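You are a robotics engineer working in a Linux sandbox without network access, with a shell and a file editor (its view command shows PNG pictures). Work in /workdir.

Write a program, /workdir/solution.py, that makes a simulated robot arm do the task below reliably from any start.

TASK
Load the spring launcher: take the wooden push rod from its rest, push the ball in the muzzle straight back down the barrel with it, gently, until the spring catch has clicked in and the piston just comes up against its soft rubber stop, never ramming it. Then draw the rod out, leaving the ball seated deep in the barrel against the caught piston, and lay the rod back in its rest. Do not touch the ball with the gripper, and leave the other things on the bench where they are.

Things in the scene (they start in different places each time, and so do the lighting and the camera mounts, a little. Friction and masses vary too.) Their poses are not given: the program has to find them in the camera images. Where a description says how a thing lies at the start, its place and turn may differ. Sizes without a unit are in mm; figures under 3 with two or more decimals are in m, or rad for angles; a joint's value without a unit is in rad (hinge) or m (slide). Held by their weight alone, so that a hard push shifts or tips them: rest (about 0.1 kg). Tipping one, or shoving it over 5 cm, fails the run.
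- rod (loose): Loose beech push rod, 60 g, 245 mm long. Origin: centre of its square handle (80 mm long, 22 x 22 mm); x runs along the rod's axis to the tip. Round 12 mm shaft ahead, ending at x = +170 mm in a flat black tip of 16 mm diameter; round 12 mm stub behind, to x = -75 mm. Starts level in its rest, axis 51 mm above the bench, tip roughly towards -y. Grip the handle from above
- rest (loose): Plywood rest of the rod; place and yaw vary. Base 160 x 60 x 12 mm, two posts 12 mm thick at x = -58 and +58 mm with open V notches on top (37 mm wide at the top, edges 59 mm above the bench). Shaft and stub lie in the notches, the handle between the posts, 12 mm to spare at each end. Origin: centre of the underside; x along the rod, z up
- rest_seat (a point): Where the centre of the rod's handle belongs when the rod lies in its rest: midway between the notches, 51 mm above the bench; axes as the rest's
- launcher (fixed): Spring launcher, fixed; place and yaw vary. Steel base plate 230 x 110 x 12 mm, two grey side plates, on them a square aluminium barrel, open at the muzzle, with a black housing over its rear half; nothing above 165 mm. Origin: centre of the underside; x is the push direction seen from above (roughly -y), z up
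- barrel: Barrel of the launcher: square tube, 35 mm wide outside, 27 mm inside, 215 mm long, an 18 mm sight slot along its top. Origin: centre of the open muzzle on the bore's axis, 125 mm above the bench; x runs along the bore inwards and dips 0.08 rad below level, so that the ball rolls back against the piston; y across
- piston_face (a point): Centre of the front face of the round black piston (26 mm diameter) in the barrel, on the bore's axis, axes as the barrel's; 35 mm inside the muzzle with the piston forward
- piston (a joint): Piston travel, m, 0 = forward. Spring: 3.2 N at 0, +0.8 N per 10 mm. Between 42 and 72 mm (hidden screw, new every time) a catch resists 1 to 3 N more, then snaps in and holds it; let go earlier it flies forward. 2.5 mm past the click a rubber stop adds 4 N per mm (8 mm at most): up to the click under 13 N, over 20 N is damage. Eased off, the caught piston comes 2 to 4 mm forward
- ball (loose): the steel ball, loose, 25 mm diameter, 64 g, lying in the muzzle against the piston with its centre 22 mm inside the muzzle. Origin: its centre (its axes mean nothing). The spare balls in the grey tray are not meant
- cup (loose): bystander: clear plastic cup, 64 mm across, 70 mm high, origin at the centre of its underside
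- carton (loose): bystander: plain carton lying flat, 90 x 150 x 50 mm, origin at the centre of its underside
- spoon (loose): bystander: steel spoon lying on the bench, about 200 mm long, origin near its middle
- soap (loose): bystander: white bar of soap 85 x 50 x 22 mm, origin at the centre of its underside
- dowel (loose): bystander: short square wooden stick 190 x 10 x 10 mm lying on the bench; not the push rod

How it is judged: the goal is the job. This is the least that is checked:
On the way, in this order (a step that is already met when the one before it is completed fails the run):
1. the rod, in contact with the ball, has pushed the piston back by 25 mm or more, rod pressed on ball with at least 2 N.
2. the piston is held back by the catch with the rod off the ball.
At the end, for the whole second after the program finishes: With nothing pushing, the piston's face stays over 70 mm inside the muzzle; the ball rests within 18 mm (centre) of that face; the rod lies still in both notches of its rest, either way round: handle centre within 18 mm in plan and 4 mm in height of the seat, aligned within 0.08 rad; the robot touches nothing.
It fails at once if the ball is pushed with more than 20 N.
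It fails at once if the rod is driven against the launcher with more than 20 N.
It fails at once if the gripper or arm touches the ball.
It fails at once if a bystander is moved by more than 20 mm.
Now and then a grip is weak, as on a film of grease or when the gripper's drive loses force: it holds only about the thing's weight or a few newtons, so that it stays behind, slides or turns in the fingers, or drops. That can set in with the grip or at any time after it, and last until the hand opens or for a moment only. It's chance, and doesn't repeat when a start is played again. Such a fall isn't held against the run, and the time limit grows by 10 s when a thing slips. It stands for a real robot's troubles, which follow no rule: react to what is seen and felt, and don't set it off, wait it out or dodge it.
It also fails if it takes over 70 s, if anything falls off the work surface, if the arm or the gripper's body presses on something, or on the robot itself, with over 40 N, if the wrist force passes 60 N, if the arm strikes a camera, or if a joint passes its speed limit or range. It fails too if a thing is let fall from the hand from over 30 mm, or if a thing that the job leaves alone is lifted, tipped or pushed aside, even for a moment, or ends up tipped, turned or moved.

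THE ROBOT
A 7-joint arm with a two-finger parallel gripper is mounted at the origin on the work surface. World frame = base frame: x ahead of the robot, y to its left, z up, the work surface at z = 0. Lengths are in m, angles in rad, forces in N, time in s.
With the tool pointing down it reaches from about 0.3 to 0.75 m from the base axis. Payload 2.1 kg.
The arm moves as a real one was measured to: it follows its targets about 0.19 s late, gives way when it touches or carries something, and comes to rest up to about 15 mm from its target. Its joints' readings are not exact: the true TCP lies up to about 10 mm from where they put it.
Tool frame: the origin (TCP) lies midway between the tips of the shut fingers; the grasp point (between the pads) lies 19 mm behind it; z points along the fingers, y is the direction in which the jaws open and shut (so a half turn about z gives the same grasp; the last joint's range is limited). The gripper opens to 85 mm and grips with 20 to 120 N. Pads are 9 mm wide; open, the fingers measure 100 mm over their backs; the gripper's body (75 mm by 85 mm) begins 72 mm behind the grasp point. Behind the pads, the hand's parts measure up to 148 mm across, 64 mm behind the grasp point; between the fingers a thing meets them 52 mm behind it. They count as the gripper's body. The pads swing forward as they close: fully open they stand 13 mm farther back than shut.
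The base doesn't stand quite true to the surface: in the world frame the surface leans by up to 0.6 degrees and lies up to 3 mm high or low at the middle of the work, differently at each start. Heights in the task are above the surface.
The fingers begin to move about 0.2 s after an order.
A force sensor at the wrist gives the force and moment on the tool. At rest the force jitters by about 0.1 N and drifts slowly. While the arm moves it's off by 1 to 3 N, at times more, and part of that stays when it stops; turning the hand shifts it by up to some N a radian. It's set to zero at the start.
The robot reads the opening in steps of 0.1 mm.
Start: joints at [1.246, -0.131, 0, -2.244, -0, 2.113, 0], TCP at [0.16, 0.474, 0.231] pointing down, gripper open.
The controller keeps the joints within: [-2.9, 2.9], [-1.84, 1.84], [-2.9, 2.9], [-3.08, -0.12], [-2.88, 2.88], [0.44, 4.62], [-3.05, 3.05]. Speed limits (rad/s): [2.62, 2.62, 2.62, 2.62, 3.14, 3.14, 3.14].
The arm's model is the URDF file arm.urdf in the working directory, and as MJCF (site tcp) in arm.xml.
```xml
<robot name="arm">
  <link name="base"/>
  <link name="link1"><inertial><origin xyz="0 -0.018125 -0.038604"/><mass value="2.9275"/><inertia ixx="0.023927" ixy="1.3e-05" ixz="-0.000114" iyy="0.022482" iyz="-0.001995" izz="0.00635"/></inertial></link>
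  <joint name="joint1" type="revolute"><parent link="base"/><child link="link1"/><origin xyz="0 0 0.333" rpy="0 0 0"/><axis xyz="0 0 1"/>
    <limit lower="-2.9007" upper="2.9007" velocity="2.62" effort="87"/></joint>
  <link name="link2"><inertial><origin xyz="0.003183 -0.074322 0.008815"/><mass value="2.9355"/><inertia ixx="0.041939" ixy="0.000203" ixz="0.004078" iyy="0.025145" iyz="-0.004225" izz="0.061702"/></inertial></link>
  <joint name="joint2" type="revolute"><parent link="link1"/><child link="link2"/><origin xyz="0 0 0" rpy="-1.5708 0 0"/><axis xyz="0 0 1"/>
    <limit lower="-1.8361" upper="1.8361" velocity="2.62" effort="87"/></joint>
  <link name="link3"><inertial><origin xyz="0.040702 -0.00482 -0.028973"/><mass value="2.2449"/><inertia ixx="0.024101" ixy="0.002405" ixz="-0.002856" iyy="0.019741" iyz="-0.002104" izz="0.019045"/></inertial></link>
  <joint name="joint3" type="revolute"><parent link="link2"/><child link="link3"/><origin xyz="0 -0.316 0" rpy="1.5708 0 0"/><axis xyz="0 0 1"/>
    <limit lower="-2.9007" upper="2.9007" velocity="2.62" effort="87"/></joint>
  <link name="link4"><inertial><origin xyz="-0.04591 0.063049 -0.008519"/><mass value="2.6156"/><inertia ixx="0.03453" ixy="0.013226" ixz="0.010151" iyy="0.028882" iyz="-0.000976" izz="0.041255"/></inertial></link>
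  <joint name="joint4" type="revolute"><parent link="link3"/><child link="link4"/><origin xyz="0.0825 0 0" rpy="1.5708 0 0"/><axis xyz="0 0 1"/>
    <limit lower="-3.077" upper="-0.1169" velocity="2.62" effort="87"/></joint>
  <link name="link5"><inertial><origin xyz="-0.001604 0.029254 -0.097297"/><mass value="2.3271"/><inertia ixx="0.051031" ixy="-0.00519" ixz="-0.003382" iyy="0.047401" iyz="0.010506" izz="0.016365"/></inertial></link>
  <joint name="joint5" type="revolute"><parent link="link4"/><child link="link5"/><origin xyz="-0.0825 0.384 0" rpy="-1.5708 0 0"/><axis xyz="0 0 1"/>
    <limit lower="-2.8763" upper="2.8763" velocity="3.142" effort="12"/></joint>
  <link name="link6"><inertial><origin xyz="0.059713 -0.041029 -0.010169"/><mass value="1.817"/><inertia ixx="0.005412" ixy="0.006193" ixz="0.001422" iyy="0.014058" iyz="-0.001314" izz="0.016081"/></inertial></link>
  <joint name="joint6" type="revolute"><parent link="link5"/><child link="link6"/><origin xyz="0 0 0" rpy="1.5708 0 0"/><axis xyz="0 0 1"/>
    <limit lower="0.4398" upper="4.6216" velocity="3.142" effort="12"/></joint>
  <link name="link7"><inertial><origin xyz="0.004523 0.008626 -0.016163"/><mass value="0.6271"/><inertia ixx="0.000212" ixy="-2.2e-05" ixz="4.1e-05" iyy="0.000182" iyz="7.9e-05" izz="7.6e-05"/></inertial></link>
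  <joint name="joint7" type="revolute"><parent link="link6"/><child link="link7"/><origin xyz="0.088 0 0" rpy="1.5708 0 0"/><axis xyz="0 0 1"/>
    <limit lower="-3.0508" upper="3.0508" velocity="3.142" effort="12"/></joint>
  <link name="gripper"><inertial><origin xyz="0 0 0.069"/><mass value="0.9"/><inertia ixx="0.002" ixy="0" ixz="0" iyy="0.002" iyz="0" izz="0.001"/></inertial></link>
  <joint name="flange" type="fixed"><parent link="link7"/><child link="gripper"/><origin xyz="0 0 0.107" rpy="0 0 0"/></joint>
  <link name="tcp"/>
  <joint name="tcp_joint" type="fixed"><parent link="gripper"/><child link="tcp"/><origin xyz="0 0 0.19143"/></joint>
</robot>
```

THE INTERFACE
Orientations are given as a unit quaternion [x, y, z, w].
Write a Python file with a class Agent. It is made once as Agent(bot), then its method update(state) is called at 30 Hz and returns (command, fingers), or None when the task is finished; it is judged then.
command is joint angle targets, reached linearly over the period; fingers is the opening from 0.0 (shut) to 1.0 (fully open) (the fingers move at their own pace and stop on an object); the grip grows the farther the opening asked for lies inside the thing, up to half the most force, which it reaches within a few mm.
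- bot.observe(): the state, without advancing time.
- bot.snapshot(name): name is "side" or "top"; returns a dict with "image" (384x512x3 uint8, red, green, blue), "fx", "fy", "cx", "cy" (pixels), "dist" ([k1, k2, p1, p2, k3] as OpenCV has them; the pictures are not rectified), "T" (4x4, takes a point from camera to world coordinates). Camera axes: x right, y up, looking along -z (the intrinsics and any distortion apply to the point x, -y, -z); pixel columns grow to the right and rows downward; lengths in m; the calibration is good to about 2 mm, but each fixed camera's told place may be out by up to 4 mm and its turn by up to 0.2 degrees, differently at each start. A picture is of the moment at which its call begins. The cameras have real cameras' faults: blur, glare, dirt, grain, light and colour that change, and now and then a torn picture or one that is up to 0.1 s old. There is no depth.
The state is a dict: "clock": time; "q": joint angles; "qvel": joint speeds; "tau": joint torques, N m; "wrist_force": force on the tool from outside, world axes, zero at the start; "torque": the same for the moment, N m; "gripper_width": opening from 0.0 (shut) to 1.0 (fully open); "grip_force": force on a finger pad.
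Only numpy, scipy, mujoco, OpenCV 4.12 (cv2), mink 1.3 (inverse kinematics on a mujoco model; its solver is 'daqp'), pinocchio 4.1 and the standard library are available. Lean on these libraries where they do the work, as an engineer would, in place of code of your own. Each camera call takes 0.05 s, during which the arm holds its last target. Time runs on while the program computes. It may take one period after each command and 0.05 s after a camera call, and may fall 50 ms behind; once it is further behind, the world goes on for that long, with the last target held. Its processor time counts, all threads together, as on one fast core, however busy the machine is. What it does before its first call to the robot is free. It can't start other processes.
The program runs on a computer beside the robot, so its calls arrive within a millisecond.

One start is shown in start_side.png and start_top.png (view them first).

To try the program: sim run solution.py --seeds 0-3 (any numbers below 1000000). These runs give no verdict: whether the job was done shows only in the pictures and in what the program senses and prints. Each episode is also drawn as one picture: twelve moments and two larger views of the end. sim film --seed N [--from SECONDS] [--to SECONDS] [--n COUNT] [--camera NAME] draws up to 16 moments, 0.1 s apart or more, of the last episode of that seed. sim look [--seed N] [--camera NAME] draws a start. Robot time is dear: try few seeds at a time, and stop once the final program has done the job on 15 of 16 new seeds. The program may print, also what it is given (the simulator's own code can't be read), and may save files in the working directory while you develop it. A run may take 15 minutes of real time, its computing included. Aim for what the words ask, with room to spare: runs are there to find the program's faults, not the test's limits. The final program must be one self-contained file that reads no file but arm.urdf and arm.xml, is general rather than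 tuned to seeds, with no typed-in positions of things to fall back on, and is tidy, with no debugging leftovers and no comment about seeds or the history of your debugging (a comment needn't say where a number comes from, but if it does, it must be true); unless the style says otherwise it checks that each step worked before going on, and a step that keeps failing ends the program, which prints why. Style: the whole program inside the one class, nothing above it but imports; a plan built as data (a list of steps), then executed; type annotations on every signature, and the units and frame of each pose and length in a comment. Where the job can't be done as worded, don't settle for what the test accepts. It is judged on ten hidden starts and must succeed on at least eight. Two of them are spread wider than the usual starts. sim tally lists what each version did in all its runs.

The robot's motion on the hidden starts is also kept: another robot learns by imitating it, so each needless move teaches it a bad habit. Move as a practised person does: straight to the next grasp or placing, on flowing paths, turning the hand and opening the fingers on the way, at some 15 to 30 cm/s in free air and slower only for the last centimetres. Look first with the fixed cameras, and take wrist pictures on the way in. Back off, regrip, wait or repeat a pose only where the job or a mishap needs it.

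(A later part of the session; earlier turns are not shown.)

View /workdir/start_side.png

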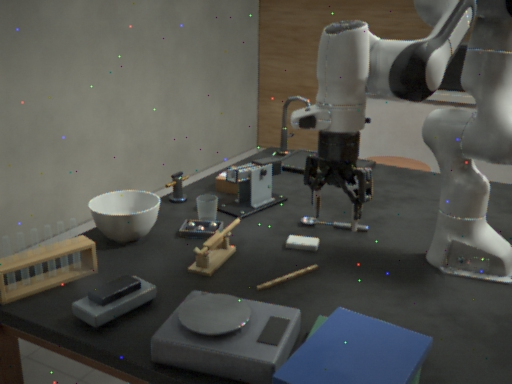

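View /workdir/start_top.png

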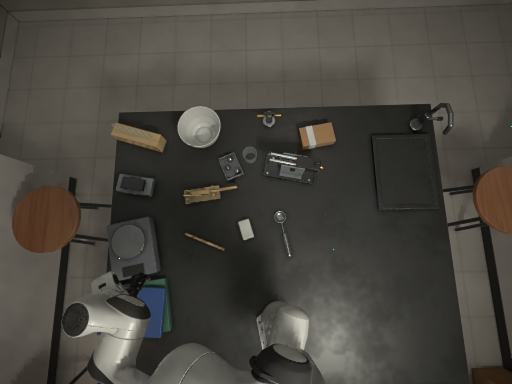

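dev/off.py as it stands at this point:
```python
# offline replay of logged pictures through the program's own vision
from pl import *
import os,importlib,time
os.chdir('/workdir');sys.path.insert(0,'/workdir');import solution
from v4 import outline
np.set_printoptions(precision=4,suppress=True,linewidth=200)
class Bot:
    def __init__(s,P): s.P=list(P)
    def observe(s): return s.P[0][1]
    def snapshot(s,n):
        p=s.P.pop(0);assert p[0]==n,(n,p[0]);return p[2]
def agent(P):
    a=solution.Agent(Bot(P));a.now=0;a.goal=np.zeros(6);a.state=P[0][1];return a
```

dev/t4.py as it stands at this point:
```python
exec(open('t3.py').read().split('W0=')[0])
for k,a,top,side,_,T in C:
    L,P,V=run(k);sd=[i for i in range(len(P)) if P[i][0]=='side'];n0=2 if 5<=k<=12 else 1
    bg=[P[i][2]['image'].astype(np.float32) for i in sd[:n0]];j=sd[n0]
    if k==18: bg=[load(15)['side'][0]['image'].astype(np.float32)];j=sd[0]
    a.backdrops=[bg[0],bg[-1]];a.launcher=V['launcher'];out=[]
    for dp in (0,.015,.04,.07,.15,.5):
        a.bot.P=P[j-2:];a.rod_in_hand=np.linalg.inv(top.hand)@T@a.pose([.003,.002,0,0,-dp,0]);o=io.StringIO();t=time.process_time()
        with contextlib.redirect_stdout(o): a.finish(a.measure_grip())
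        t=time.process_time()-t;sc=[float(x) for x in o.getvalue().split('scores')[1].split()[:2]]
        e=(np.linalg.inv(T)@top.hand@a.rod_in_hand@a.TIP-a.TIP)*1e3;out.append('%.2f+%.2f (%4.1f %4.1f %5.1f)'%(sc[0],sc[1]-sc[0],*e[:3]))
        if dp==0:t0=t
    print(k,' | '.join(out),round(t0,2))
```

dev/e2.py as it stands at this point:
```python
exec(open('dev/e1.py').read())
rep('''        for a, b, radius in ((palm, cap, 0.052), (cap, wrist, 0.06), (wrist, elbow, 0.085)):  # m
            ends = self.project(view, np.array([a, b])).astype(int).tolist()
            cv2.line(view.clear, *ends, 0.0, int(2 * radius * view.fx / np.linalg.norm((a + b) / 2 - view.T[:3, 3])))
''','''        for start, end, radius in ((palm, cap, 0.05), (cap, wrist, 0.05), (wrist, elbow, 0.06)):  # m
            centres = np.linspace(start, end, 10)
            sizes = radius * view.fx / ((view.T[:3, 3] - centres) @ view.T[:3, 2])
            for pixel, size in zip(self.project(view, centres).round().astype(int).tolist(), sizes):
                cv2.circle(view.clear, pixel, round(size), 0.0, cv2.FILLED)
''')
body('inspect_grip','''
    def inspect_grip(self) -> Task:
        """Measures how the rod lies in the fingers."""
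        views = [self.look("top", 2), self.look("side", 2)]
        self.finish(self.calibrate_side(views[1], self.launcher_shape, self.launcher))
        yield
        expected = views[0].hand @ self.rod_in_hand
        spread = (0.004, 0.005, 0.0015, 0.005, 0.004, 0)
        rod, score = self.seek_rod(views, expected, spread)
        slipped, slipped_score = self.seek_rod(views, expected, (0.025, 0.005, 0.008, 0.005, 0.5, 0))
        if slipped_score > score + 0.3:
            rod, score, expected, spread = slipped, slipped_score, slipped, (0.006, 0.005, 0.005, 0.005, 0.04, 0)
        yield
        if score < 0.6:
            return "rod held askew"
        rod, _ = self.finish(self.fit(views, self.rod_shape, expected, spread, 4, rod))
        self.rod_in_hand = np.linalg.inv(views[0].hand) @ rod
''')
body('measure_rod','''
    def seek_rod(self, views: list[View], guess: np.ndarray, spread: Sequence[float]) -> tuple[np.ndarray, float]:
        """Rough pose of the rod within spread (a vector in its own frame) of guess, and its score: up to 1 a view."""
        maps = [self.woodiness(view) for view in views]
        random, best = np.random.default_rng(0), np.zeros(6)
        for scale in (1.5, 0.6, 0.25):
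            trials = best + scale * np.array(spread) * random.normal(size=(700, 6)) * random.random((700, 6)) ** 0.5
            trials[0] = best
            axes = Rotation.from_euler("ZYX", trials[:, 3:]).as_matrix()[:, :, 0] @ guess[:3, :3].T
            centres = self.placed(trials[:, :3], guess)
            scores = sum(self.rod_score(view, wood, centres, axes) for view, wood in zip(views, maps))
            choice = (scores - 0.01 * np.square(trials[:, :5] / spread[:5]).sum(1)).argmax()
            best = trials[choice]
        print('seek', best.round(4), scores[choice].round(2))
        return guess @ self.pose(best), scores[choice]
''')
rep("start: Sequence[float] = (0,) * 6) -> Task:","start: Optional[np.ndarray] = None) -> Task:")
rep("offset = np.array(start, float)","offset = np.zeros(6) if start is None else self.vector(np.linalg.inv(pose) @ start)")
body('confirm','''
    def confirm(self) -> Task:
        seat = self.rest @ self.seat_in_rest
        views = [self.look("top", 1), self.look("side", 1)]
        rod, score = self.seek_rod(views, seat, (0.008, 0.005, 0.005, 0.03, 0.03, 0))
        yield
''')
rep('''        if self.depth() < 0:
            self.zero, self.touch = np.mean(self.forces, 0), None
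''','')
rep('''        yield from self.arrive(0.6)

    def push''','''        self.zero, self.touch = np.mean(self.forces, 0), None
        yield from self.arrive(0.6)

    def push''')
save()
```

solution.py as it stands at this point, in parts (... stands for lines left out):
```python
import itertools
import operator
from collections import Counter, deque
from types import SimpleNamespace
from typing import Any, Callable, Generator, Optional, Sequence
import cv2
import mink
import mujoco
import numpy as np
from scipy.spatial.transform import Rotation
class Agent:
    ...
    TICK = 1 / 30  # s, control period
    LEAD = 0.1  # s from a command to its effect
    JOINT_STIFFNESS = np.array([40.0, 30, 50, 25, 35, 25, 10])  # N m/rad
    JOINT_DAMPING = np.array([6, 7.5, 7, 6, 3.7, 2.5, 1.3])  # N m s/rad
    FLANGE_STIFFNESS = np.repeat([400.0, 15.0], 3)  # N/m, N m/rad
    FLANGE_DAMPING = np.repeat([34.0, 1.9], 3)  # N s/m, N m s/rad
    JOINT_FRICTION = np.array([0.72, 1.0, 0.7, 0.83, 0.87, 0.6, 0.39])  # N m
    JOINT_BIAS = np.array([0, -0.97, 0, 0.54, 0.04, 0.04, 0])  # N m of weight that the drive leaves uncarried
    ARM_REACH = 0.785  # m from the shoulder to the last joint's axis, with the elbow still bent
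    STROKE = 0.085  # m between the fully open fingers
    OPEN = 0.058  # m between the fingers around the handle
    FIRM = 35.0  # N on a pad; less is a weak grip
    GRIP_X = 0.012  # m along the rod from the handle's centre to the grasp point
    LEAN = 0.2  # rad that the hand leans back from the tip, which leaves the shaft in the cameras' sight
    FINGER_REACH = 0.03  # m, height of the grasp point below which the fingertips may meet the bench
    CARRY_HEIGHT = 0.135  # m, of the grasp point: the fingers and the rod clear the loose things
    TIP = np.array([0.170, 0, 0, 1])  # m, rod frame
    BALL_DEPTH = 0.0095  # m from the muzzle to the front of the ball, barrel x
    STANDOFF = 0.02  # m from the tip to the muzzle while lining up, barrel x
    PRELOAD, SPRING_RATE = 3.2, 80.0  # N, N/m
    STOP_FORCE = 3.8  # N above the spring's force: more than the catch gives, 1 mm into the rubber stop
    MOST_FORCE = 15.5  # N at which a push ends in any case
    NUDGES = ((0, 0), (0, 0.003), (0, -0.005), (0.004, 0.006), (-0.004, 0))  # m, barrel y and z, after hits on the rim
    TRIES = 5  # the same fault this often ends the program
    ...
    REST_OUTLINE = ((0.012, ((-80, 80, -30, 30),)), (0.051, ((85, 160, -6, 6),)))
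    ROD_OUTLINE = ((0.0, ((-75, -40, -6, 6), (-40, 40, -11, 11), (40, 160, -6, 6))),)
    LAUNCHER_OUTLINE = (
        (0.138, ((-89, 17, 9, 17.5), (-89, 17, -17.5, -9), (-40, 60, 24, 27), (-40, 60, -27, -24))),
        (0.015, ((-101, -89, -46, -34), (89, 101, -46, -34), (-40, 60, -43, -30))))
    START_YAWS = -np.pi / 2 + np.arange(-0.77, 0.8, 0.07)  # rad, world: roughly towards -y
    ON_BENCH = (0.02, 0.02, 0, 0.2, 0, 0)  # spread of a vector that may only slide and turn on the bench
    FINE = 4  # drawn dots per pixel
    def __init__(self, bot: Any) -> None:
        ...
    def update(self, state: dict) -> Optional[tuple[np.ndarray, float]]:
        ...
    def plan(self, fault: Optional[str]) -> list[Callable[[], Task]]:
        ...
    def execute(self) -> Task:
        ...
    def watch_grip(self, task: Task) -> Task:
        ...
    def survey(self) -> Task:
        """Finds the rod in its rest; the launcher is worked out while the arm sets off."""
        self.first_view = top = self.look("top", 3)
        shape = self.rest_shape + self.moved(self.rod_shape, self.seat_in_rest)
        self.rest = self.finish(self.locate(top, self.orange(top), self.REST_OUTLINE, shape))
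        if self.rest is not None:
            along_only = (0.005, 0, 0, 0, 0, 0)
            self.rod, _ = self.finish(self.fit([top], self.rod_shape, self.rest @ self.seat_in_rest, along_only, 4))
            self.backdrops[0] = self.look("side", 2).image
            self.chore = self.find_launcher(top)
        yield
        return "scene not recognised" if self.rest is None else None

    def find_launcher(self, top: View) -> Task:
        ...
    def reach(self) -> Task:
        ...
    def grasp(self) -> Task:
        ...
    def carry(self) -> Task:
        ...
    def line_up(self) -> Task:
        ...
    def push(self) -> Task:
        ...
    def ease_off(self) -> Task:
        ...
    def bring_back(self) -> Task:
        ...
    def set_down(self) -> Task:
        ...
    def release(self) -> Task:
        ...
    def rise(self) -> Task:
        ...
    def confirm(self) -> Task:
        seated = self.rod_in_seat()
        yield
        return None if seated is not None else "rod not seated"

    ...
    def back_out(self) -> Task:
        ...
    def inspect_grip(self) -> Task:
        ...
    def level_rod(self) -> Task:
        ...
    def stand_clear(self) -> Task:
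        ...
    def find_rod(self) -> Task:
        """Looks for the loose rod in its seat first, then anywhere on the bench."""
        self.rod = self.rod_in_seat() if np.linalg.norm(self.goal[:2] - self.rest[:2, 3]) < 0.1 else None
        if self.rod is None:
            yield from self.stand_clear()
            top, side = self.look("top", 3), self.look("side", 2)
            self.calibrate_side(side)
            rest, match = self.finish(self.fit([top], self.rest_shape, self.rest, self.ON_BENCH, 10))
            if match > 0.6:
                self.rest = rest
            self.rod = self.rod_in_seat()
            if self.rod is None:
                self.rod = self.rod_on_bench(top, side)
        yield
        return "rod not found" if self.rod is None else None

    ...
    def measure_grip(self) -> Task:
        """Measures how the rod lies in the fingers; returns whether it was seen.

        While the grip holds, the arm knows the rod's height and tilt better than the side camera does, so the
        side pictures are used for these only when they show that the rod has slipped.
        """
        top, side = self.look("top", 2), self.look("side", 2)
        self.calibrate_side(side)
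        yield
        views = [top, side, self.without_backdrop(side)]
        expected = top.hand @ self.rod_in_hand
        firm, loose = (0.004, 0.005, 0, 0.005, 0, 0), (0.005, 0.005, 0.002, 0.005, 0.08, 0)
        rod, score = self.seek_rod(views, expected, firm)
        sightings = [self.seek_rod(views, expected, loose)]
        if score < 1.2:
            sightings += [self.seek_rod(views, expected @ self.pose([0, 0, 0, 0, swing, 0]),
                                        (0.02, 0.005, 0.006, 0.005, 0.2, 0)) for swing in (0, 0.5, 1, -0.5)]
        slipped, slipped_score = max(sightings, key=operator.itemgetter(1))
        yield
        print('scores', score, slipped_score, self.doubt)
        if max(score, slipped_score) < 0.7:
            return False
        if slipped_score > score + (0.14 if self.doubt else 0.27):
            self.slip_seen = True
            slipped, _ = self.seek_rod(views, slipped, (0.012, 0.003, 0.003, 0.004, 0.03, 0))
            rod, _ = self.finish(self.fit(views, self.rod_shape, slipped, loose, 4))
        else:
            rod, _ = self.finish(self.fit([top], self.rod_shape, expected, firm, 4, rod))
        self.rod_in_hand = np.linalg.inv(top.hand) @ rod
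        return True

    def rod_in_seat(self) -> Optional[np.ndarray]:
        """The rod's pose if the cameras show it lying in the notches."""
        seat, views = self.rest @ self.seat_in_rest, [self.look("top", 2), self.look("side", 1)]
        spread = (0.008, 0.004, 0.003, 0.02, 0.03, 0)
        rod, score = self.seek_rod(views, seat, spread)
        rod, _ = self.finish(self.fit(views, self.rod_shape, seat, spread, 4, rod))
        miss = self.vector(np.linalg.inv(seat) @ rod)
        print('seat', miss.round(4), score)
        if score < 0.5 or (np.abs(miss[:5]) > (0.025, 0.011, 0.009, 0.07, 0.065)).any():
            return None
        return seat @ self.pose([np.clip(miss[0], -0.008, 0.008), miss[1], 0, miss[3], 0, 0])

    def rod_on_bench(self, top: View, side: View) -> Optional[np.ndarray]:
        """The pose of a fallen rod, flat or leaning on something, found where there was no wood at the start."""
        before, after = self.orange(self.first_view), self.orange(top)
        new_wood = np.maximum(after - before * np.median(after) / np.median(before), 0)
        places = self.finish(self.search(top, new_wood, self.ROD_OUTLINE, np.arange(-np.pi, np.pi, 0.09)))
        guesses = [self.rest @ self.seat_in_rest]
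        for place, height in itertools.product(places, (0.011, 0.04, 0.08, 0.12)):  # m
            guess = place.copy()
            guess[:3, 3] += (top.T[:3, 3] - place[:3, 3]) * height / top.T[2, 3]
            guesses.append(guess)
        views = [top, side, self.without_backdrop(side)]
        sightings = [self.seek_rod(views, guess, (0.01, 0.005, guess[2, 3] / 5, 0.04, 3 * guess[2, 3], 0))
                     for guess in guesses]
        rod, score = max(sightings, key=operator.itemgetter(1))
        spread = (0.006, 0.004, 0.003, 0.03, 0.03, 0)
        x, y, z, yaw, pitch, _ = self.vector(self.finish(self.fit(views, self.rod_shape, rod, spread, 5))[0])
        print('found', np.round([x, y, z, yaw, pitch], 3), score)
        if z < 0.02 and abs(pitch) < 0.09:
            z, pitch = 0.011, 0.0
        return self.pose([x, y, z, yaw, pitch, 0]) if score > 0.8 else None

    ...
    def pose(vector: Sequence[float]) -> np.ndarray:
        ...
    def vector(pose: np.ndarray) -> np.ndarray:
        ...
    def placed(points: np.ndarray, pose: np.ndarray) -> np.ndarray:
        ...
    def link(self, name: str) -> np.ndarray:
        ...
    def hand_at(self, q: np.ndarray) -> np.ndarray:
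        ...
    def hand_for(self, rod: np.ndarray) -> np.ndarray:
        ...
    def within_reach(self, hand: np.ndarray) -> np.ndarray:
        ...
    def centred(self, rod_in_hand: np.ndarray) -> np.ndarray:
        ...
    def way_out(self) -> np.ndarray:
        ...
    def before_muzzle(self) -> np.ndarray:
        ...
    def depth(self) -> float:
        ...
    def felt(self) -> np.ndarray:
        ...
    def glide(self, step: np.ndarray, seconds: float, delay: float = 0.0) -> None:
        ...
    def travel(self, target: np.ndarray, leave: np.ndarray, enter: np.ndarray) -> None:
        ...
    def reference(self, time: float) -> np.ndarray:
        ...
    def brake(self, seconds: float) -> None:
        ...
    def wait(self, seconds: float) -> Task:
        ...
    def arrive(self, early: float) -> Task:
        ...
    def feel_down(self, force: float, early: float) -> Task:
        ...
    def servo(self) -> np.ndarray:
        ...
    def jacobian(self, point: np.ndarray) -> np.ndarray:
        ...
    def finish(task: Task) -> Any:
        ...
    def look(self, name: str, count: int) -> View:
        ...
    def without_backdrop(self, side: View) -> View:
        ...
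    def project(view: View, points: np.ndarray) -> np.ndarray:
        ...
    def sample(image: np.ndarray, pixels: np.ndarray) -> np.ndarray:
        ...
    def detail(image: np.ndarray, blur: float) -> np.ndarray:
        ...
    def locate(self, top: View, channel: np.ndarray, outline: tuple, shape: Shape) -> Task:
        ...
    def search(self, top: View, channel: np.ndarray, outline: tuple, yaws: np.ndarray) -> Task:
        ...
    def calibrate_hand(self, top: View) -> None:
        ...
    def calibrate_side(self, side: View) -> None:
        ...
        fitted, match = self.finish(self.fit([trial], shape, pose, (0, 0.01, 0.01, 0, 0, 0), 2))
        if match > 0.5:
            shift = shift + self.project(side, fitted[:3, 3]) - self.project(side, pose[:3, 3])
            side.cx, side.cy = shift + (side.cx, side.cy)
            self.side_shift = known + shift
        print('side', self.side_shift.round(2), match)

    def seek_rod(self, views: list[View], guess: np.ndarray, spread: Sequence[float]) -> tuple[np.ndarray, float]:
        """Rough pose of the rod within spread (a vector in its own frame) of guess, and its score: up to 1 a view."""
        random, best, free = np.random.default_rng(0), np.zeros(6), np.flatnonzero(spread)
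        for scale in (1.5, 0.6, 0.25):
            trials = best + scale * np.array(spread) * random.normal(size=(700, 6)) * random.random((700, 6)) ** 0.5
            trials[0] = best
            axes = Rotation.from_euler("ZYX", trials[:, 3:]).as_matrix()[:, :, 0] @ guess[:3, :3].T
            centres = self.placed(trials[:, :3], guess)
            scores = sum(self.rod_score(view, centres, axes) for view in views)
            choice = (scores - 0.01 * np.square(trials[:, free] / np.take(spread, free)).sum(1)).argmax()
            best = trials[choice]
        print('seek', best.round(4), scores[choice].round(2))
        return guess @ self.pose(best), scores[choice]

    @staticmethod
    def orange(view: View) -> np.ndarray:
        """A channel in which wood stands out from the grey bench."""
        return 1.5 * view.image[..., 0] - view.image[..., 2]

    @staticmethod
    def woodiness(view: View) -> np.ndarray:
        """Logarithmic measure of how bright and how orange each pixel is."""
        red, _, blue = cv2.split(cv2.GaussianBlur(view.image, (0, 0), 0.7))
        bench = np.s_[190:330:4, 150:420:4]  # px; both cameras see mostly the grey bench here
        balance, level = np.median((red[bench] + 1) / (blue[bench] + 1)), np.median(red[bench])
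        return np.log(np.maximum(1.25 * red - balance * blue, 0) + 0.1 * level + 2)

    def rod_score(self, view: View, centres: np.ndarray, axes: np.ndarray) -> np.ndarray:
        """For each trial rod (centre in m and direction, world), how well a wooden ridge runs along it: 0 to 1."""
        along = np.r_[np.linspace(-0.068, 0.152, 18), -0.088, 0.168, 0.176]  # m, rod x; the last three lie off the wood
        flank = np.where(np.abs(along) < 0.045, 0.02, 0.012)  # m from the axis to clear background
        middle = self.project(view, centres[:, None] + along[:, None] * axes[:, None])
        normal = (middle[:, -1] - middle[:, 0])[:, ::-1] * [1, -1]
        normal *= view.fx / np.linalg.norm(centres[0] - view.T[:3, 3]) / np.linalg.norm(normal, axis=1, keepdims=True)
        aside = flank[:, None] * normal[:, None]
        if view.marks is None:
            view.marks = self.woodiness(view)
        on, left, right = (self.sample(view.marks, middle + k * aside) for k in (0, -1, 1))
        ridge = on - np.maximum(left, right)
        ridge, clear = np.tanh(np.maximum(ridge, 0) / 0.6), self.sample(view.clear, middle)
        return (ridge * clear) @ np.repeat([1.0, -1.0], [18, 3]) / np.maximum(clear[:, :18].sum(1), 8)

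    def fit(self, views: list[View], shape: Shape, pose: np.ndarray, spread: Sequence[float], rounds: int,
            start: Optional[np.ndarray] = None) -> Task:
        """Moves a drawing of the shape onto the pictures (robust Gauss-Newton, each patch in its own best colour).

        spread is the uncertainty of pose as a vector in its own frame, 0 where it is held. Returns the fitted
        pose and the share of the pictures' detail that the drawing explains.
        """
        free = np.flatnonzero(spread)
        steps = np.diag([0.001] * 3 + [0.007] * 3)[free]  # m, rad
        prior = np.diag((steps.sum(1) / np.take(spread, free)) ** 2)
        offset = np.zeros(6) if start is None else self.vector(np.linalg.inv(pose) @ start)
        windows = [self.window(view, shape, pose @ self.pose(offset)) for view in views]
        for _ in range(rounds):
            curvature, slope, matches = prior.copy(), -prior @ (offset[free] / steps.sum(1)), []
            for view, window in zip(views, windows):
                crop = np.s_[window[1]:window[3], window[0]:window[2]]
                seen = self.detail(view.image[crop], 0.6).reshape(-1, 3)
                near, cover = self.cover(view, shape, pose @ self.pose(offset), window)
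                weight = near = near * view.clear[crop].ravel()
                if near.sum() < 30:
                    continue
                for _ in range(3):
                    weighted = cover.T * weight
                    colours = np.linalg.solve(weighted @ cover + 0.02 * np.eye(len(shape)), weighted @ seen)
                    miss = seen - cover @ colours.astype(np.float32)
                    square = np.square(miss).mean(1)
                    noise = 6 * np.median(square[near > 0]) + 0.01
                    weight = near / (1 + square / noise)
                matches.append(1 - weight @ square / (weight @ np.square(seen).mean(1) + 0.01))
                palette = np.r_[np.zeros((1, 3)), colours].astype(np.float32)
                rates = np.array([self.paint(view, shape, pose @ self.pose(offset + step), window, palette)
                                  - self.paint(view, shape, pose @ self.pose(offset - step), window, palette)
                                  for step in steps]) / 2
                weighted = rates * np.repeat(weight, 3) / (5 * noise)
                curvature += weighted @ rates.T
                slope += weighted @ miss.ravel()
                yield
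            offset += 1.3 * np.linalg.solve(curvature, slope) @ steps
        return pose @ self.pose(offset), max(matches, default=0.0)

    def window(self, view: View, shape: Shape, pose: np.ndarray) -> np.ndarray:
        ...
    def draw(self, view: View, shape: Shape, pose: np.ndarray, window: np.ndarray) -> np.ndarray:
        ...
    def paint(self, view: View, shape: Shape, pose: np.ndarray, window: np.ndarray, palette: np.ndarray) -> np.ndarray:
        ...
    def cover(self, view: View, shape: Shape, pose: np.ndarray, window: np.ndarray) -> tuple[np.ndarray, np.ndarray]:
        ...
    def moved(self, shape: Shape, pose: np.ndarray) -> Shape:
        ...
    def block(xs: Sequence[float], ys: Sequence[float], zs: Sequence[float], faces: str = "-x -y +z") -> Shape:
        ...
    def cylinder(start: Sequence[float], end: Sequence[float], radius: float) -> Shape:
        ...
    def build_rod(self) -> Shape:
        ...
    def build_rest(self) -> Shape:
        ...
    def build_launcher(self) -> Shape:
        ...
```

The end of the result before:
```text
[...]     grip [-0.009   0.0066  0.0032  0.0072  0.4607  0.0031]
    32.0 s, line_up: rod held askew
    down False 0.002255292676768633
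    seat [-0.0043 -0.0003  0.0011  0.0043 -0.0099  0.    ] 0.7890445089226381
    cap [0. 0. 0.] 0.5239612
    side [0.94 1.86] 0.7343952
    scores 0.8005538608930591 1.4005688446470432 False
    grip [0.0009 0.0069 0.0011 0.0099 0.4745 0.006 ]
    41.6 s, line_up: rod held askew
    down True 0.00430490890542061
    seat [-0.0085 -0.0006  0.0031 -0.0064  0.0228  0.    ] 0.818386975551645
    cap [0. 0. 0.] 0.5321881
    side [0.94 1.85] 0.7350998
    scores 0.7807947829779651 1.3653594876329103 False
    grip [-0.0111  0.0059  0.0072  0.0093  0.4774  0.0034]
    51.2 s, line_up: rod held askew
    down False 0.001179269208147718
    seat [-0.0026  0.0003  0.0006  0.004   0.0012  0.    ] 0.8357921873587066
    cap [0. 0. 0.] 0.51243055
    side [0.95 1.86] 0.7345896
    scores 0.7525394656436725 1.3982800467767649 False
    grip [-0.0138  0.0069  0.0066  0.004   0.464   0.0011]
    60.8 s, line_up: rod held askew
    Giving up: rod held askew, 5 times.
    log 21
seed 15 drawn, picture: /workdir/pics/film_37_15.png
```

```bash
cd /workdir/dev; cat > v9.py <<'E'
from off import *
ims=[]
for spec in sys.argv[1:]:
    k,ts=spec.split(':');L,P,V=run(int(k))
    for tt in map(float,ts.split(',')):
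        J=[i for i in range(len(P)-1) if P[i][0]=='top' and P[i+1][0]=='side'];j=min(J,key=lambda i:abs(P[i][1]['clock']-tt))
        a=agent(P[j:]);a.hand_shift=V['hand_shift'];a.side_shift=V['side_shift']
        l=[l for l in L if l['clock']>P[j][1]['clock']+.45 or l is L[-1]][0];held=P[j][1]['gripper_width']<.4
        print(k,P[j][1]['clock'],a.vector(l['grip']))
        for n in('top','side'):
            v=a.look(n,1);T=v.hand@l['grip'] if held else V['rest']@a.seat_in_rest;ims.append(outline(vars(v),v.image,a.rod_shape[:1]+a.rod_shape[-1:],T,(T@[.06,0,0,1])[:3]))
sheet(ims,4,'a.png')
E
python v9.py 21:10,14,17.7,22,27.5,31.8 20:11.5,15.6,18,22.5
```

View /workdir/dev/a.png

```text
21 10.0667 [-0.0128 -0.0005 -0.0034 -0.0061  1.0737 -0.0041]
21 14.1917 [-0.0233 -0.0025 -0.0154 -0.0105  0.7099 -0.0064]
21 17.9917 [-0.0233 -0.     -0.0154  0.      0.7099  0.    ]
21 21.9583 [-0.0231  0.0055  0.0151 -0.002   0.4987 -0.0018]
21 27.65 [-0.0231  0.      0.0151  0.      0.4987  0.    ]
21 31.65 [-0.009   0.0066  0.0032  0.0072  0.4607  0.0031]
20 12.225 [-0.0026  0.      0.0095  0.      0.2367  0.    ]
20 15.875 [-0.008   0.      0.0135  0.      0.4284  0.    ]
20 18.5083 [-0.008   0.      0.0135  0.      0.4284  0.    ]
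20 22.6417 [-0.0217  0.003   0.0186  0.0033  0.3019  0.0012]
```

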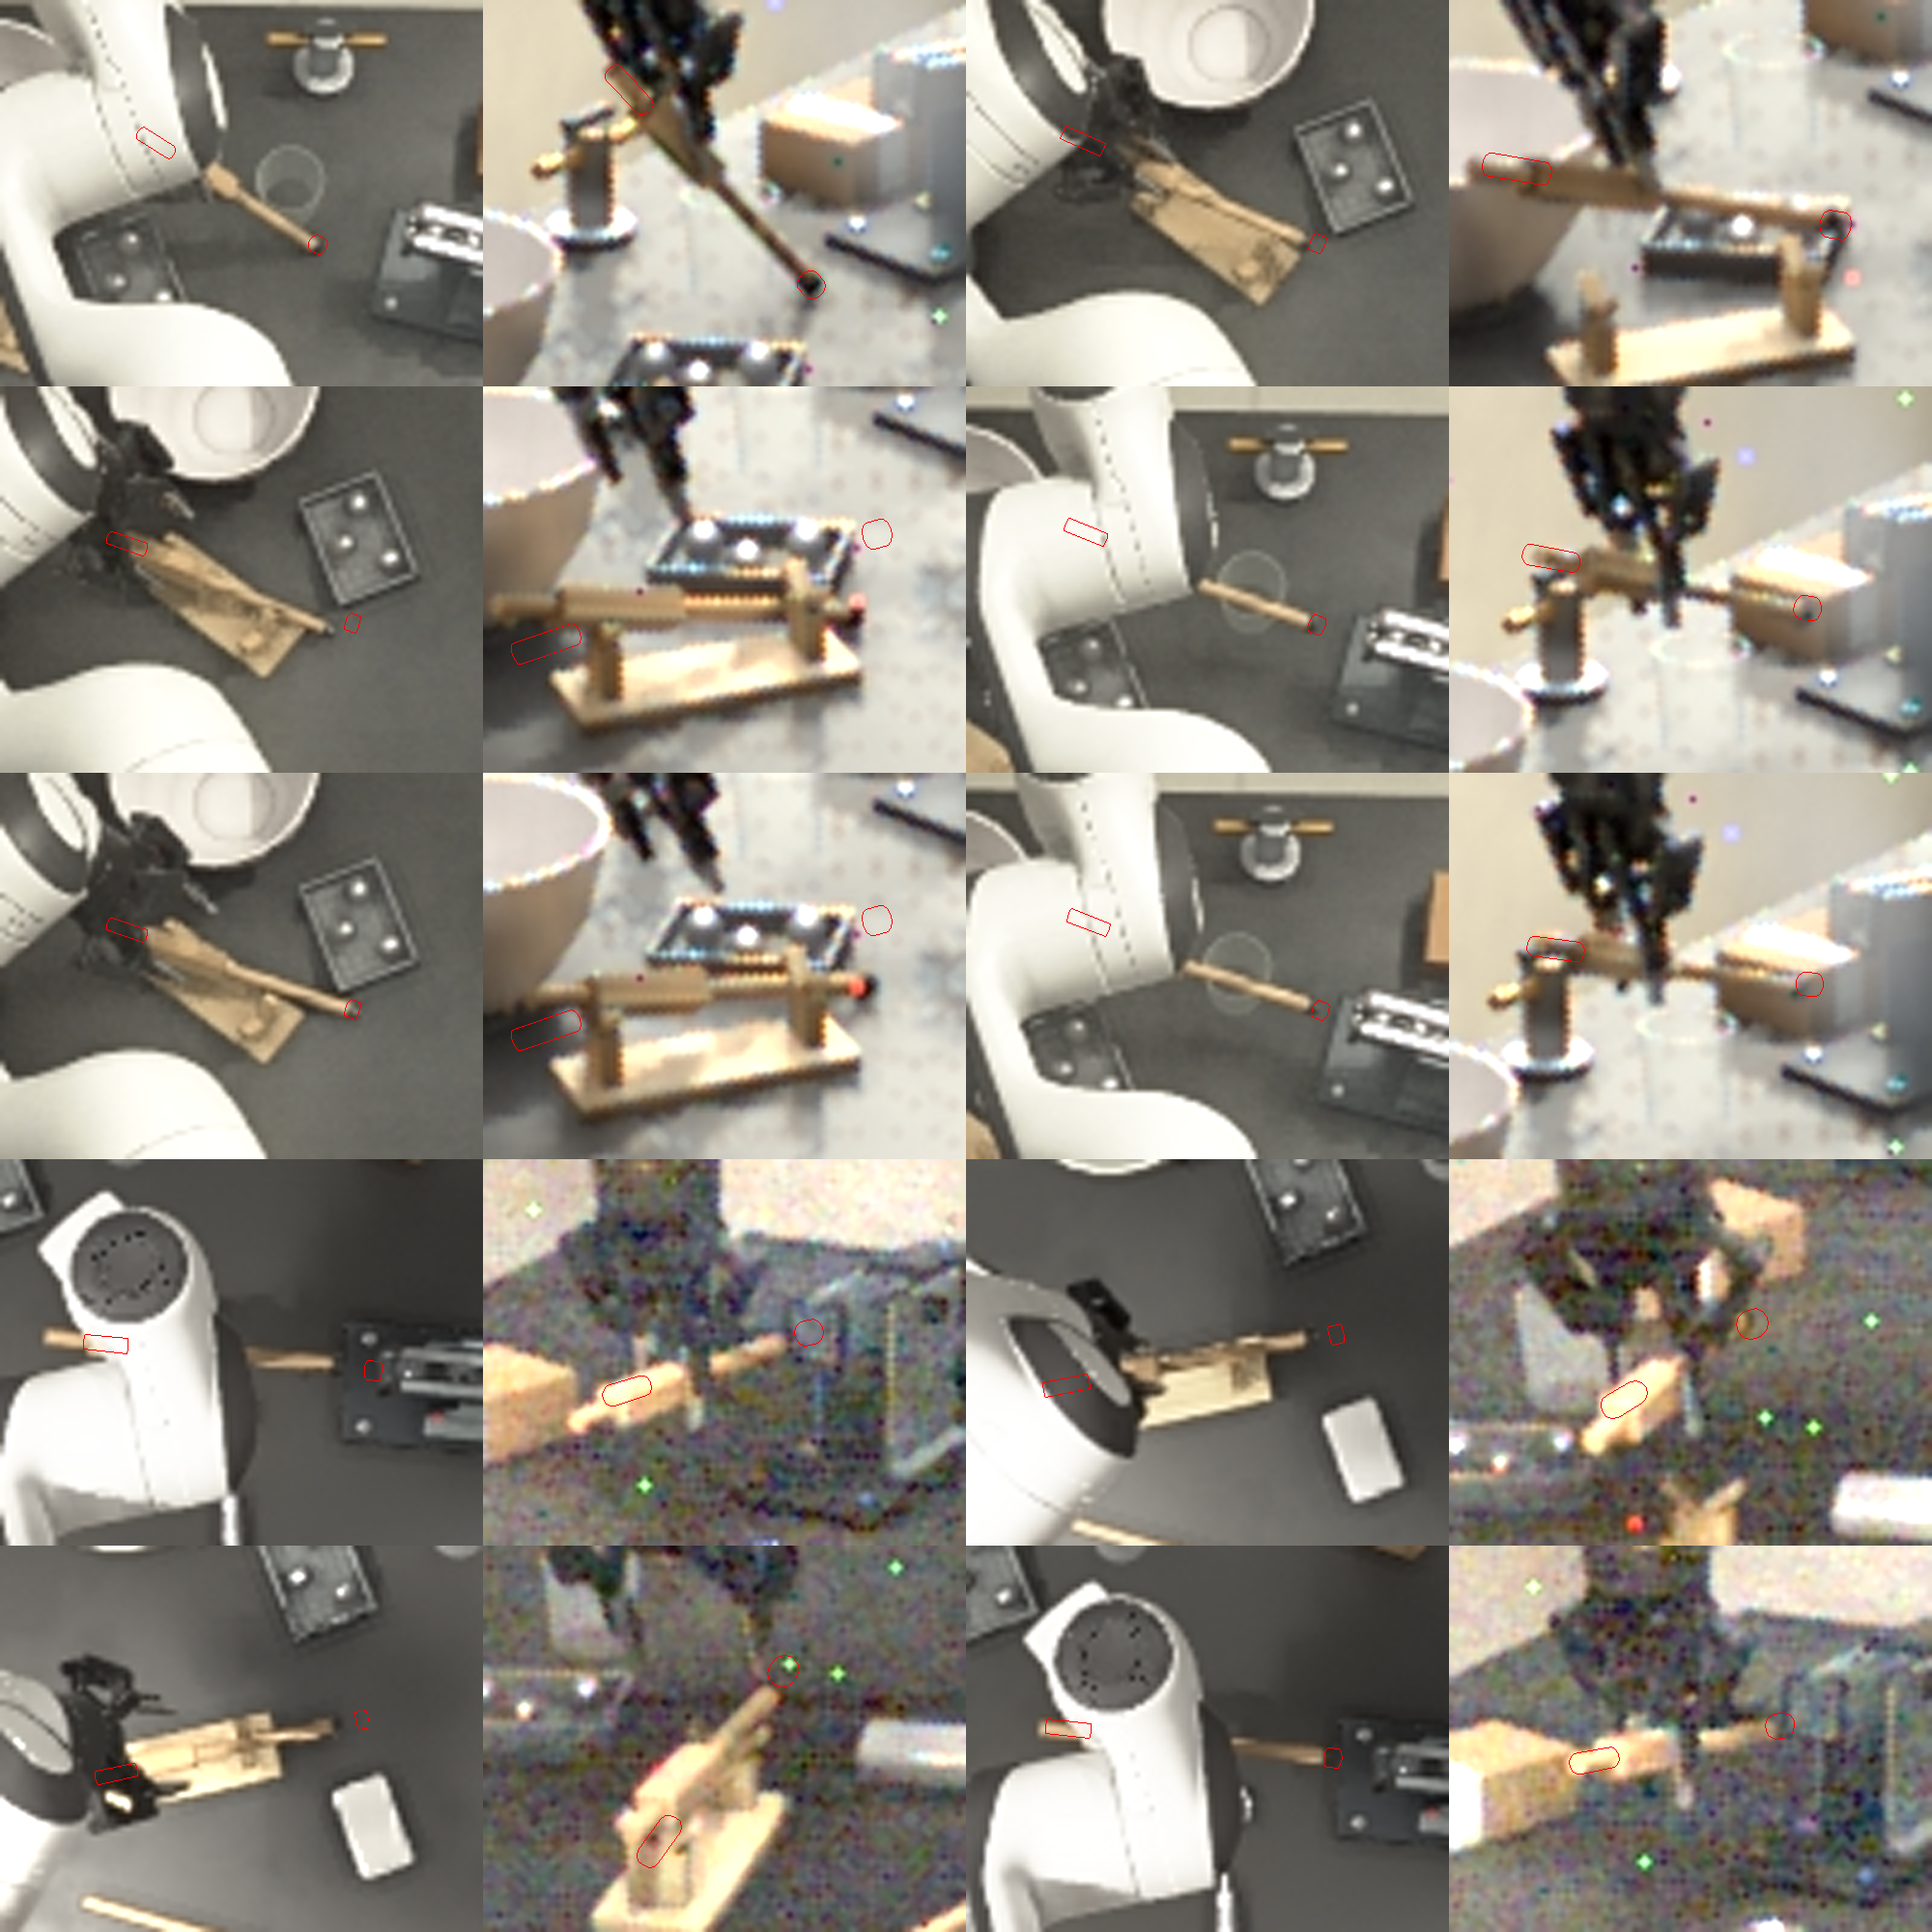

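```bash
cd /workdir; cat > dev/e8.py <<'E'
exec(open('dev/e1.py').read())
body('seek_rod','''
    def seek_rod(self, views: list[View], guess: np.ndarray, spread: Sequence[float]) -> tuple[np.ndarray, float]:
        """Rough pose of the rod within spread (a vector in its own frame) of guess, and its score: up to 1 a view.

        Its place along its own axis is set by where its wood ends in the first view.
        """
        random, best, free = np.random.default_rng(0), np.zeros(6), np.flatnonzero(spread)
        along = np.linspace(-0.068, 0.152, 18)  # m, rod x
        for scale in (1.5, 0.6, 0.25):
            trials = best + scale * np.array(spread) * random.normal(size=(600, 6)) * random.random((600, 6)) ** 0.5
            trials[0] = best
            axes = Rotation.from_euler("ZYX", trials[:, 3:]).as_matrix()[:, :, 0] @ guess[:3, :3].T
            readings = [self.ridge(view, self.placed(trials[:, :3], guess), axes, along) for view in views]
            scores = sum((ridge * clear).sum(1) / np.maximum(clear.sum(1), 8) for ridge, clear in readings)
            choice = (scores - 0.01 * np.square(trials[:, free] / np.take(spread, free)).sum(1)).argmax()
            best = trials[choice]
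            slide = self.rod_slide(views[0], guess @ self.pose(best))
            guess = guess.copy()
            guess[:3, 3] += slide * axes[choice]
        print('seek', best.round(4), scores[choice].round(2))
        return guess @ self.pose(best), scores[choice]

    def rod_slide(self, view: View, rod: np.ndarray) -> float:
        """How far (m, rod x) the shaft's end is seen ahead of where the given pose has it; 0 if it is not seen."""
        along = np.arange(0.07, 0.215, 0.002)  # m, rod x
        (ridge,), (clear,) = self.ridge(view, rod[None, :3, 3], rod[None, :3, 0], along)
        gain = np.cumsum((ridge - 0.5 * np.percentile(ridge, 85)) * clear)
        end = gain.argmax()
        plain = 8 <= end < len(along) - 5 and clear[end - 8:end + 5].all() and ridge[end - 8:end].mean() > 0.4
        return along[end] - 0.159 if plain else 0.0
''')
body('rod_score','''
    def ridge(self, view: View, centres: np.ndarray, axes: np.ndarray,
              along: np.ndarray) -> tuple[np.ndarray, np.ndarray]:
        """How much wood stands out from both flanks (0 to 1), and what is in sight, at points of trial rods.

        Each trial has a centre (m, world) and a direction; along gives the points (m, rod x).
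        """
        if view.marks is None:
            view.marks = self.woodiness(view)
        middle = self.project(view, centres[:, None] + along[:, None] * axes[:, None])
        normal = (middle[:, -1] - middle[:, 0])[:, ::-1] * [1, -1]
        normal *= view.fx / np.linalg.norm(centres[0] - view.T[:3, 3]) / np.linalg.norm(normal, axis=1, keepdims=True)
        aside = np.where(np.abs(along) < 0.045, 0.02, 0.012)[:, None] * normal[:, None]  # m off the axis, in px
        on, left, right = (self.sample(view.marks, middle + k * aside) for k in (0, -1, 1))
        return np.tanh(np.maximum(on - np.maximum(left, right), 0) / 0.6), self.sample(view.clear, middle)
''')
rep('''spread: Sequence[float], rounds: int,
            start: Optional[np.ndarray] = None) -> Task:''','spread: Sequence[float], rounds: int) -> Task:')
rep("offset = np.zeros(6) if start is None else self.vector(np.linalg.inv(pose) @ start)","offset = np.zeros(6)")
rep("self.window(view, shape, pose @ self.pose(offset)) for","self.window(view, shape, pose) for")
rep("firm, loose = (0.004, 0.005, 0, 0.005, 0, 0), (0.005, 0.005, 0.002, 0.005, 0.08, 0)","firm, loose = (0, 0.005, 0, 0.003, 0, 0), (0, 0.005, 0.002, 0.003, 0.08, 0)")
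rep("(0.02, 0.005, 0.006, 0.005, 0.2, 0)","(0, 0.005, 0.006, 0.003, 0.2, 0)")
rep('''            slipped, _ = self.seek_rod(views, slipped, (0.012, 0.003, 0.003, 0.004, 0.03, 0))
            rod, _ = self.finish(self.fit(views, self.rod_shape, slipped, loose, 4))
''','''            rod, _ = self.finish(self.fit(views, self.rod_shape, slipped, (0.001, 0.003, 0.002, 0.003, 0.02, 0), 4))
''')
rep("self.fit([top], self.rod_shape, expected, firm, 4, rod)","self.fit([top], self.rod_shape, rod, (0.001, 0.003, 0, 0.003, 0, 0), 3)")
rep("(0.01, 0.005, guess[2, 3] / 5, 0.04, 3 * guess[2, 3], 0)","(0.006, 0.006, guess[2, 3] / 5, 0.05, 3 * guess[2, 3], 0)")
body('rod_in_seat','''
    def rod_in_seat(self) -> Optional[np.ndarray]:
        """The rod's pose if the cameras show it level in the notches, its handle between the posts."""
        seat, views = self.rest @ self.seat_in_rest, [self.look("top", 2), self.look("side", 2)]
        rod, score = self.seek_rod(views, seat, (0, 0.004, 0.0015, 0.015, 0, 0))
        _, askew_score = self.seek_rod(views, seat, (0, 0.007, 0.008, 0.05, 0.12, 0))
        miss = self.vector(np.linalg.inv(seat) @ rod)
        print('seat', miss.round(4), score, askew_score)
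        if score < max(0.5, askew_score - 0.25) or (np.abs(miss[:2]) > (0.015, 0.012)).any():
            return None
        return seat @ self.pose(miss * (1, 1, 0, 1, 0, 0))
''')
rep('''            rest, match = self.finish(self.fit([top], self.rest_shape, self.rest, self.ON_BENCH, 10))
            if match > 0.6:
                self.rest = rest
''','''            for guess in self.finish(self.search(top, self.orange(top), self.REST_OUTLINE[:1], self.START_YAWS)):
                if np.linalg.norm(guess[:2, 3] - self.rest[:2, 3]) < 0.05:  # m; the rod may have knocked the rest
                    self.rest, _ = self.finish(self.fit([top], self.rest_shape, guess, self.ON_BENCH, 5))
                    break
''')
rep('''            along_only = (0.005, 0, 0, 0, 0, 0)
            self.rod, _ = self.finish(self.fit([top], self.rod_shape, self.rest @ self.seat_in_rest, along_only, 4))
''','''            seat = self.rest @ self.seat_in_rest
            self.rod = seat @ self.pose([np.clip(self.rod_slide(top, seat), -0.01, 0.01), 0, 0, 0, 0, 0])
''')
save()
E
python dev/e8.py; cd dev; OMP_NUM_THREADS=1 python t4.py; cat > t5.py <<'E'
from off import *
import io,contextlib
for k in range(3,22):
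    L,P,V=run(k)
    if 'rest' not in V: continue
    a=agent(P);top=a.look('top',3);out='%d slide %.1f'%(k,1e3*a.rod_slide(top,V['rest']@a.seat_in_rest))
    for j in range(4,len(P)-1):
        if P[j][0]=='top' and P[j+1][0]=='side' and P[j][1]['gripper_width']>.5 and P[j][1]['clock']>6:
            a=agent([P[j-1] if P[j-1][0]=='top' and j>5 and k>12 else P[j],P[j],P[j+1],P[j+1]]);a.hand_shift=V['hand_shift'];a.side_shift=V['side_shift'];a.rest=V['rest'];o=io.StringIO()
            with contextlib.redirect_stdout(o): r=a.rod_in_seat()
            out+='\n   t=%.1f %s %s'%(P[j][1]['clock'],r is not None,o.getvalue().split('seat')[1].strip())
    print(out)
E
python t5.py
```

```text
3 1.86+0.24 ( 8.9  1.3   0.0) | 1.83+0.28 ( 7.1  1.0   1.8) | 1.65+0.45 ( 6.7  1.0   2.1) | 1.38+0.72 ( 7.9  1.1   1.8) | 0.94+1.26 ( 8.1  1.1   1.3) | 0.85+1.33 ( 8.4  1.0   1.3) 0.12
4 1.94+0.01 ( 7.2 -1.4  -0.0) | 1.91+0.03 ( 5.0 -1.9   2.6) | 1.73+0.22 ( 5.1 -2.8   6.9) | 1.33+0.61 ( 5.4 -0.9  -1.7) | 1.08+0.87 ( 3.4 -0.9  -1.7) | 0.51+1.43 ( 4.4 -1.0  -1.5) 0.12
5 2.48+0.01 ( 5.1 -0.4  -0.0) | 2.46+0.03 ( 5.2 -0.6   2.6) | 2.23+0.26 ( 5.1 -1.1   6.9) | 1.81+0.68 ( 4.2 -0.2   0.6) | 1.37+1.13 ( 4.1 -0.3   0.8) | 0.90+1.60 ( 4.3 -0.4   0.6) 0.11
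6 1.98+0.05 ( 7.6  1.4  -0.0) | 1.89+0.14 ( 7.4  0.9   2.6) | 1.69+0.36 ( 6.5  2.4  -5.3) | 1.36+0.66 ( 6.4  2.2  -4.2) | 1.02+1.03 ( 6.4  1.8  -0.2) | 0.80+1.25 ( 5.6  1.5   1.0) 0.12
7 1.37+0.05 ( 5.3 -0.1  -0.0) | 1.37+0.05 ( 5.2 -0.5   2.6) | 1.30+0.11 ( 5.2 -1.2   6.9) | 1.16+0.26 ( 5.0 -2.2  12.1) | 0.97+0.47 ( 5.2  0.6  -0.9) | 0.42+1.02 ( 4.9  0.6  -1.2) 0.16
8 1.32+0.19 ( 1.2  0.7  -0.0) | 1.30+0.21 ( 1.3  0.1   2.5) | 1.23+0.28 ( 1.5  0.0   0.7) | 1.15+0.37 ( 1.5 -0.1   0.8) | 1.00+0.52 ( 1.7  0.1   0.7) | 0.40+1.13 ( 2.0  0.3   0.7) 0.14
9 1.73+0.09 ( 1.4  0.7  -0.0) | 1.70+0.12 ( 1.4  0.3   2.5) | 1.61+0.20 (-0.7 -0.7   6.7) | 1.35+0.46 ( 0.9  0.6   1.0) | 0.85+1.00 ( 2.6  0.6   1.1) | 0.54+1.30 ( 1.7  0.5   1.1) 0.15
10 2.14+0.01 ( 5.0  0.2   0.0) | 2.07+0.08 ( 5.1 -0.2   2.6) | 1.86+0.29 ( 2.5  0.2   0.8) | 1.55+0.60 ( 2.4  0.3   0.8) | 1.22+0.93 ( 2.4  0.3   0.7) | 0.51+1.64 ( 1.5  0.2   0.8) 0.16
11 1.56+0.02 ( 4.3 -0.4   0.0) | 1.55+0.02 ( 4.6 -0.7   2.6) | 1.48+0.09 ( 2.2 -1.0   6.8) | 1.43+0.14 (-0.1 -1.6  11.7) | 1.38+0.18 (-0.5 -2.6  25.2) | 0.97+0.62 ( 6.2  0.1  -7.5) 0.16
12 2.31+0.06 ( 5.1 -0.9  -0.0) | 2.26+0.10 ( 5.1 -1.4   2.6) | 2.06+0.31 ( 3.1 -0.6  -0.8) | 1.74+0.63 ( 3.1 -0.6  -0.7) | 1.31+1.05 ( 3.1 -0.6  -0.7) | 0.46+1.90 ( 3.4 -0.7  -0.7) 0.18
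18 1.47+0.14 ( 1.6  1.1   0.0) | 1.47+0.13 ( 1.2  0.6   2.5) | 1.35+0.26 ( 1.3 -0.5   6.7) | 1.23+0.38 ( 1.4  1.4  -2.9) | 1.10+0.53 ( 1.7  1.5  -3.0) | 0.35+1.27 ( 1.6  1.5  -3.0) 0.15
3 slide 7.0
   t=22.6 True [ 0.005  -0.0008  0.0021 -0.0311  0.      0.    ] 1.2053614 1.240437
4 slide 1.0
   t=24.9 True [ 0.007  -0.0036  0.0009 -0.0106  0.      0.    ] 1.2426739 1.2513454
5 slide 9.0
   t=22.2 True [ 0.007  -0.0012  0.0006 -0.0058  0.      0.    ] 1.2347212 1.2380223
6 slide 7.0
   t=23.7 True [ 0.005  -0.0002 -0.0005 -0.0026  0.      0.    ] 1.0619005 1.0704083
7 slide 5.0
   t=24.5 True [ 0.001  -0.0049 -0.0004  0.0046  0.      0.    ] 0.7995647 0.7985923
8 slide 5.0
   t=24.1 True [ 0.005  -0.0024  0.0009 -0.0113  0.      0.    ] 0.7143967 0.75862664
9 slide 5.0
   t=25.7 True [ 0.001  -0.0055  0.0004  0.0101  0.      0.    ] 1.0872928 1.1558701
10 slide -1.0
   t=24.6 True [ 0.009  -0.0058  0.0007 -0.0103  0.      0.    ] 0.8176634 0.95038795
11 slide 7.0
   t=24.4 True [ 0.005  -0.0073  0.0001 -0.0115  0.      0.    ] 1.0283656 1.0420632
12 slide 13.0
   t=25.5 True [ 0.003  -0.0043  0.001  -0.0007  0.      0.    ] 1.0286309 1.0751427
13 slide 3.0
14 slide 5.0
15 slide 3.0
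   t=16.6 True [ 0.001   0.0029  0.0028 -0.0259  0.      0.    ] 1.0394312 1.0786818
16 slide 3.0
   t=9.7 False [ 0.     -0.009  -0.0004 -0.0126  0.      0.    ] 0.25044206 0.435219
   t=25.3 True [ 0.003   0.0037  0.0002 -0.0133  0.      0.    ] 1.1853603 1.196571
17 slide 3.0
   t=9.1 True [ 0.005   0.0038  0.0014 -0.0317  0.      0.    ] 0.91405547 0.95727205
   t=27.1 True [-0.003   0.0035  0.0018 -0.0275  0.      0.    ] 0.7379416 0.8200532
18 slide 9.0
   t=15.7 False [ 0.      0.0028 -0.0001  0.0018  0.      0.    ] 0.36467367 0.4280365
   t=18.8 False [ 0.     -0.0012  0.0018  0.0057  0.      0.    ] 0.2328331 0.2666916
19 slide 9.0
   t=15.2 True [0.015  0.0071 0.0003 0.0448 0.     0.    ] 0.7083069 0.7801309
   t=16.2 True [0.015  0.0073 0.0004 0.0425 0.     0.    ] 0.84781194 1.0602771
   t=20.4 True [ 0.007   0.0084 -0.0003  0.0215  0.      0.    ] 0.74979806 0.7702154
20 slide 1.0
   t=18.5 False [-0.021   0.0018  0.0004 -0.0115  0.      0.    ] 0.62015676 0.9001093
   t=19.5 False [-0.021   0.0052  0.0038 -0.0279  0.      0.    ] 0.7196653 0.9324171
   t=33.4 True [-0.001   0.0099  0.0013  0.0131  0.      0.    ] 1.0137117 1.0519896
21 slide 9.0
   t=18.0 False [-0.     -0.0002  0.     -0.0095  0.      0.    ] 0.48430595 0.97746176
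   t=18.9 False [-0.009  -0.0067 -0.0002 -0.0223  0.      0.    ] 0.41226575 0.77733123
   t=27.6 False [ 0.007  -0.0004  0.0008 -0.0069  0.      0.    ] 0.7284417 1.0125141
   t=28.6 False [ 0.007  -0.0016 -0.0007  0.0008  0.      0.    ] 0.6205406 0.9337531
   t=37.4 False [ 0.003  -0.0002 -0.0006  0.0022  0.      0.    ] 0.77500105 1.0809648
   t=38.3 True [ 0.003  -0.0002  0.0011 -0.0022  0.      0.    ] 0.6187851 0.70983464
   t=46.9 False [-0.005  -0.0012  0.0015 -0.0127  0.      0.    ] 0.79457235 1.1102955
   t=47.8 False [-0.005  -0.0019  0.0013 -0.0067  0.      0.    ] 0.61499995 0.9433814
   t=56.6 False [ 0.003   0.0003  0.0007 -0.0044  0.      0.    ] 0.8218816 1.1566628
   t=57.6 False [ 0.003  -0.0005  0.0013  0.0014  0.      0.    ] 0.6398343 0.97272354
```

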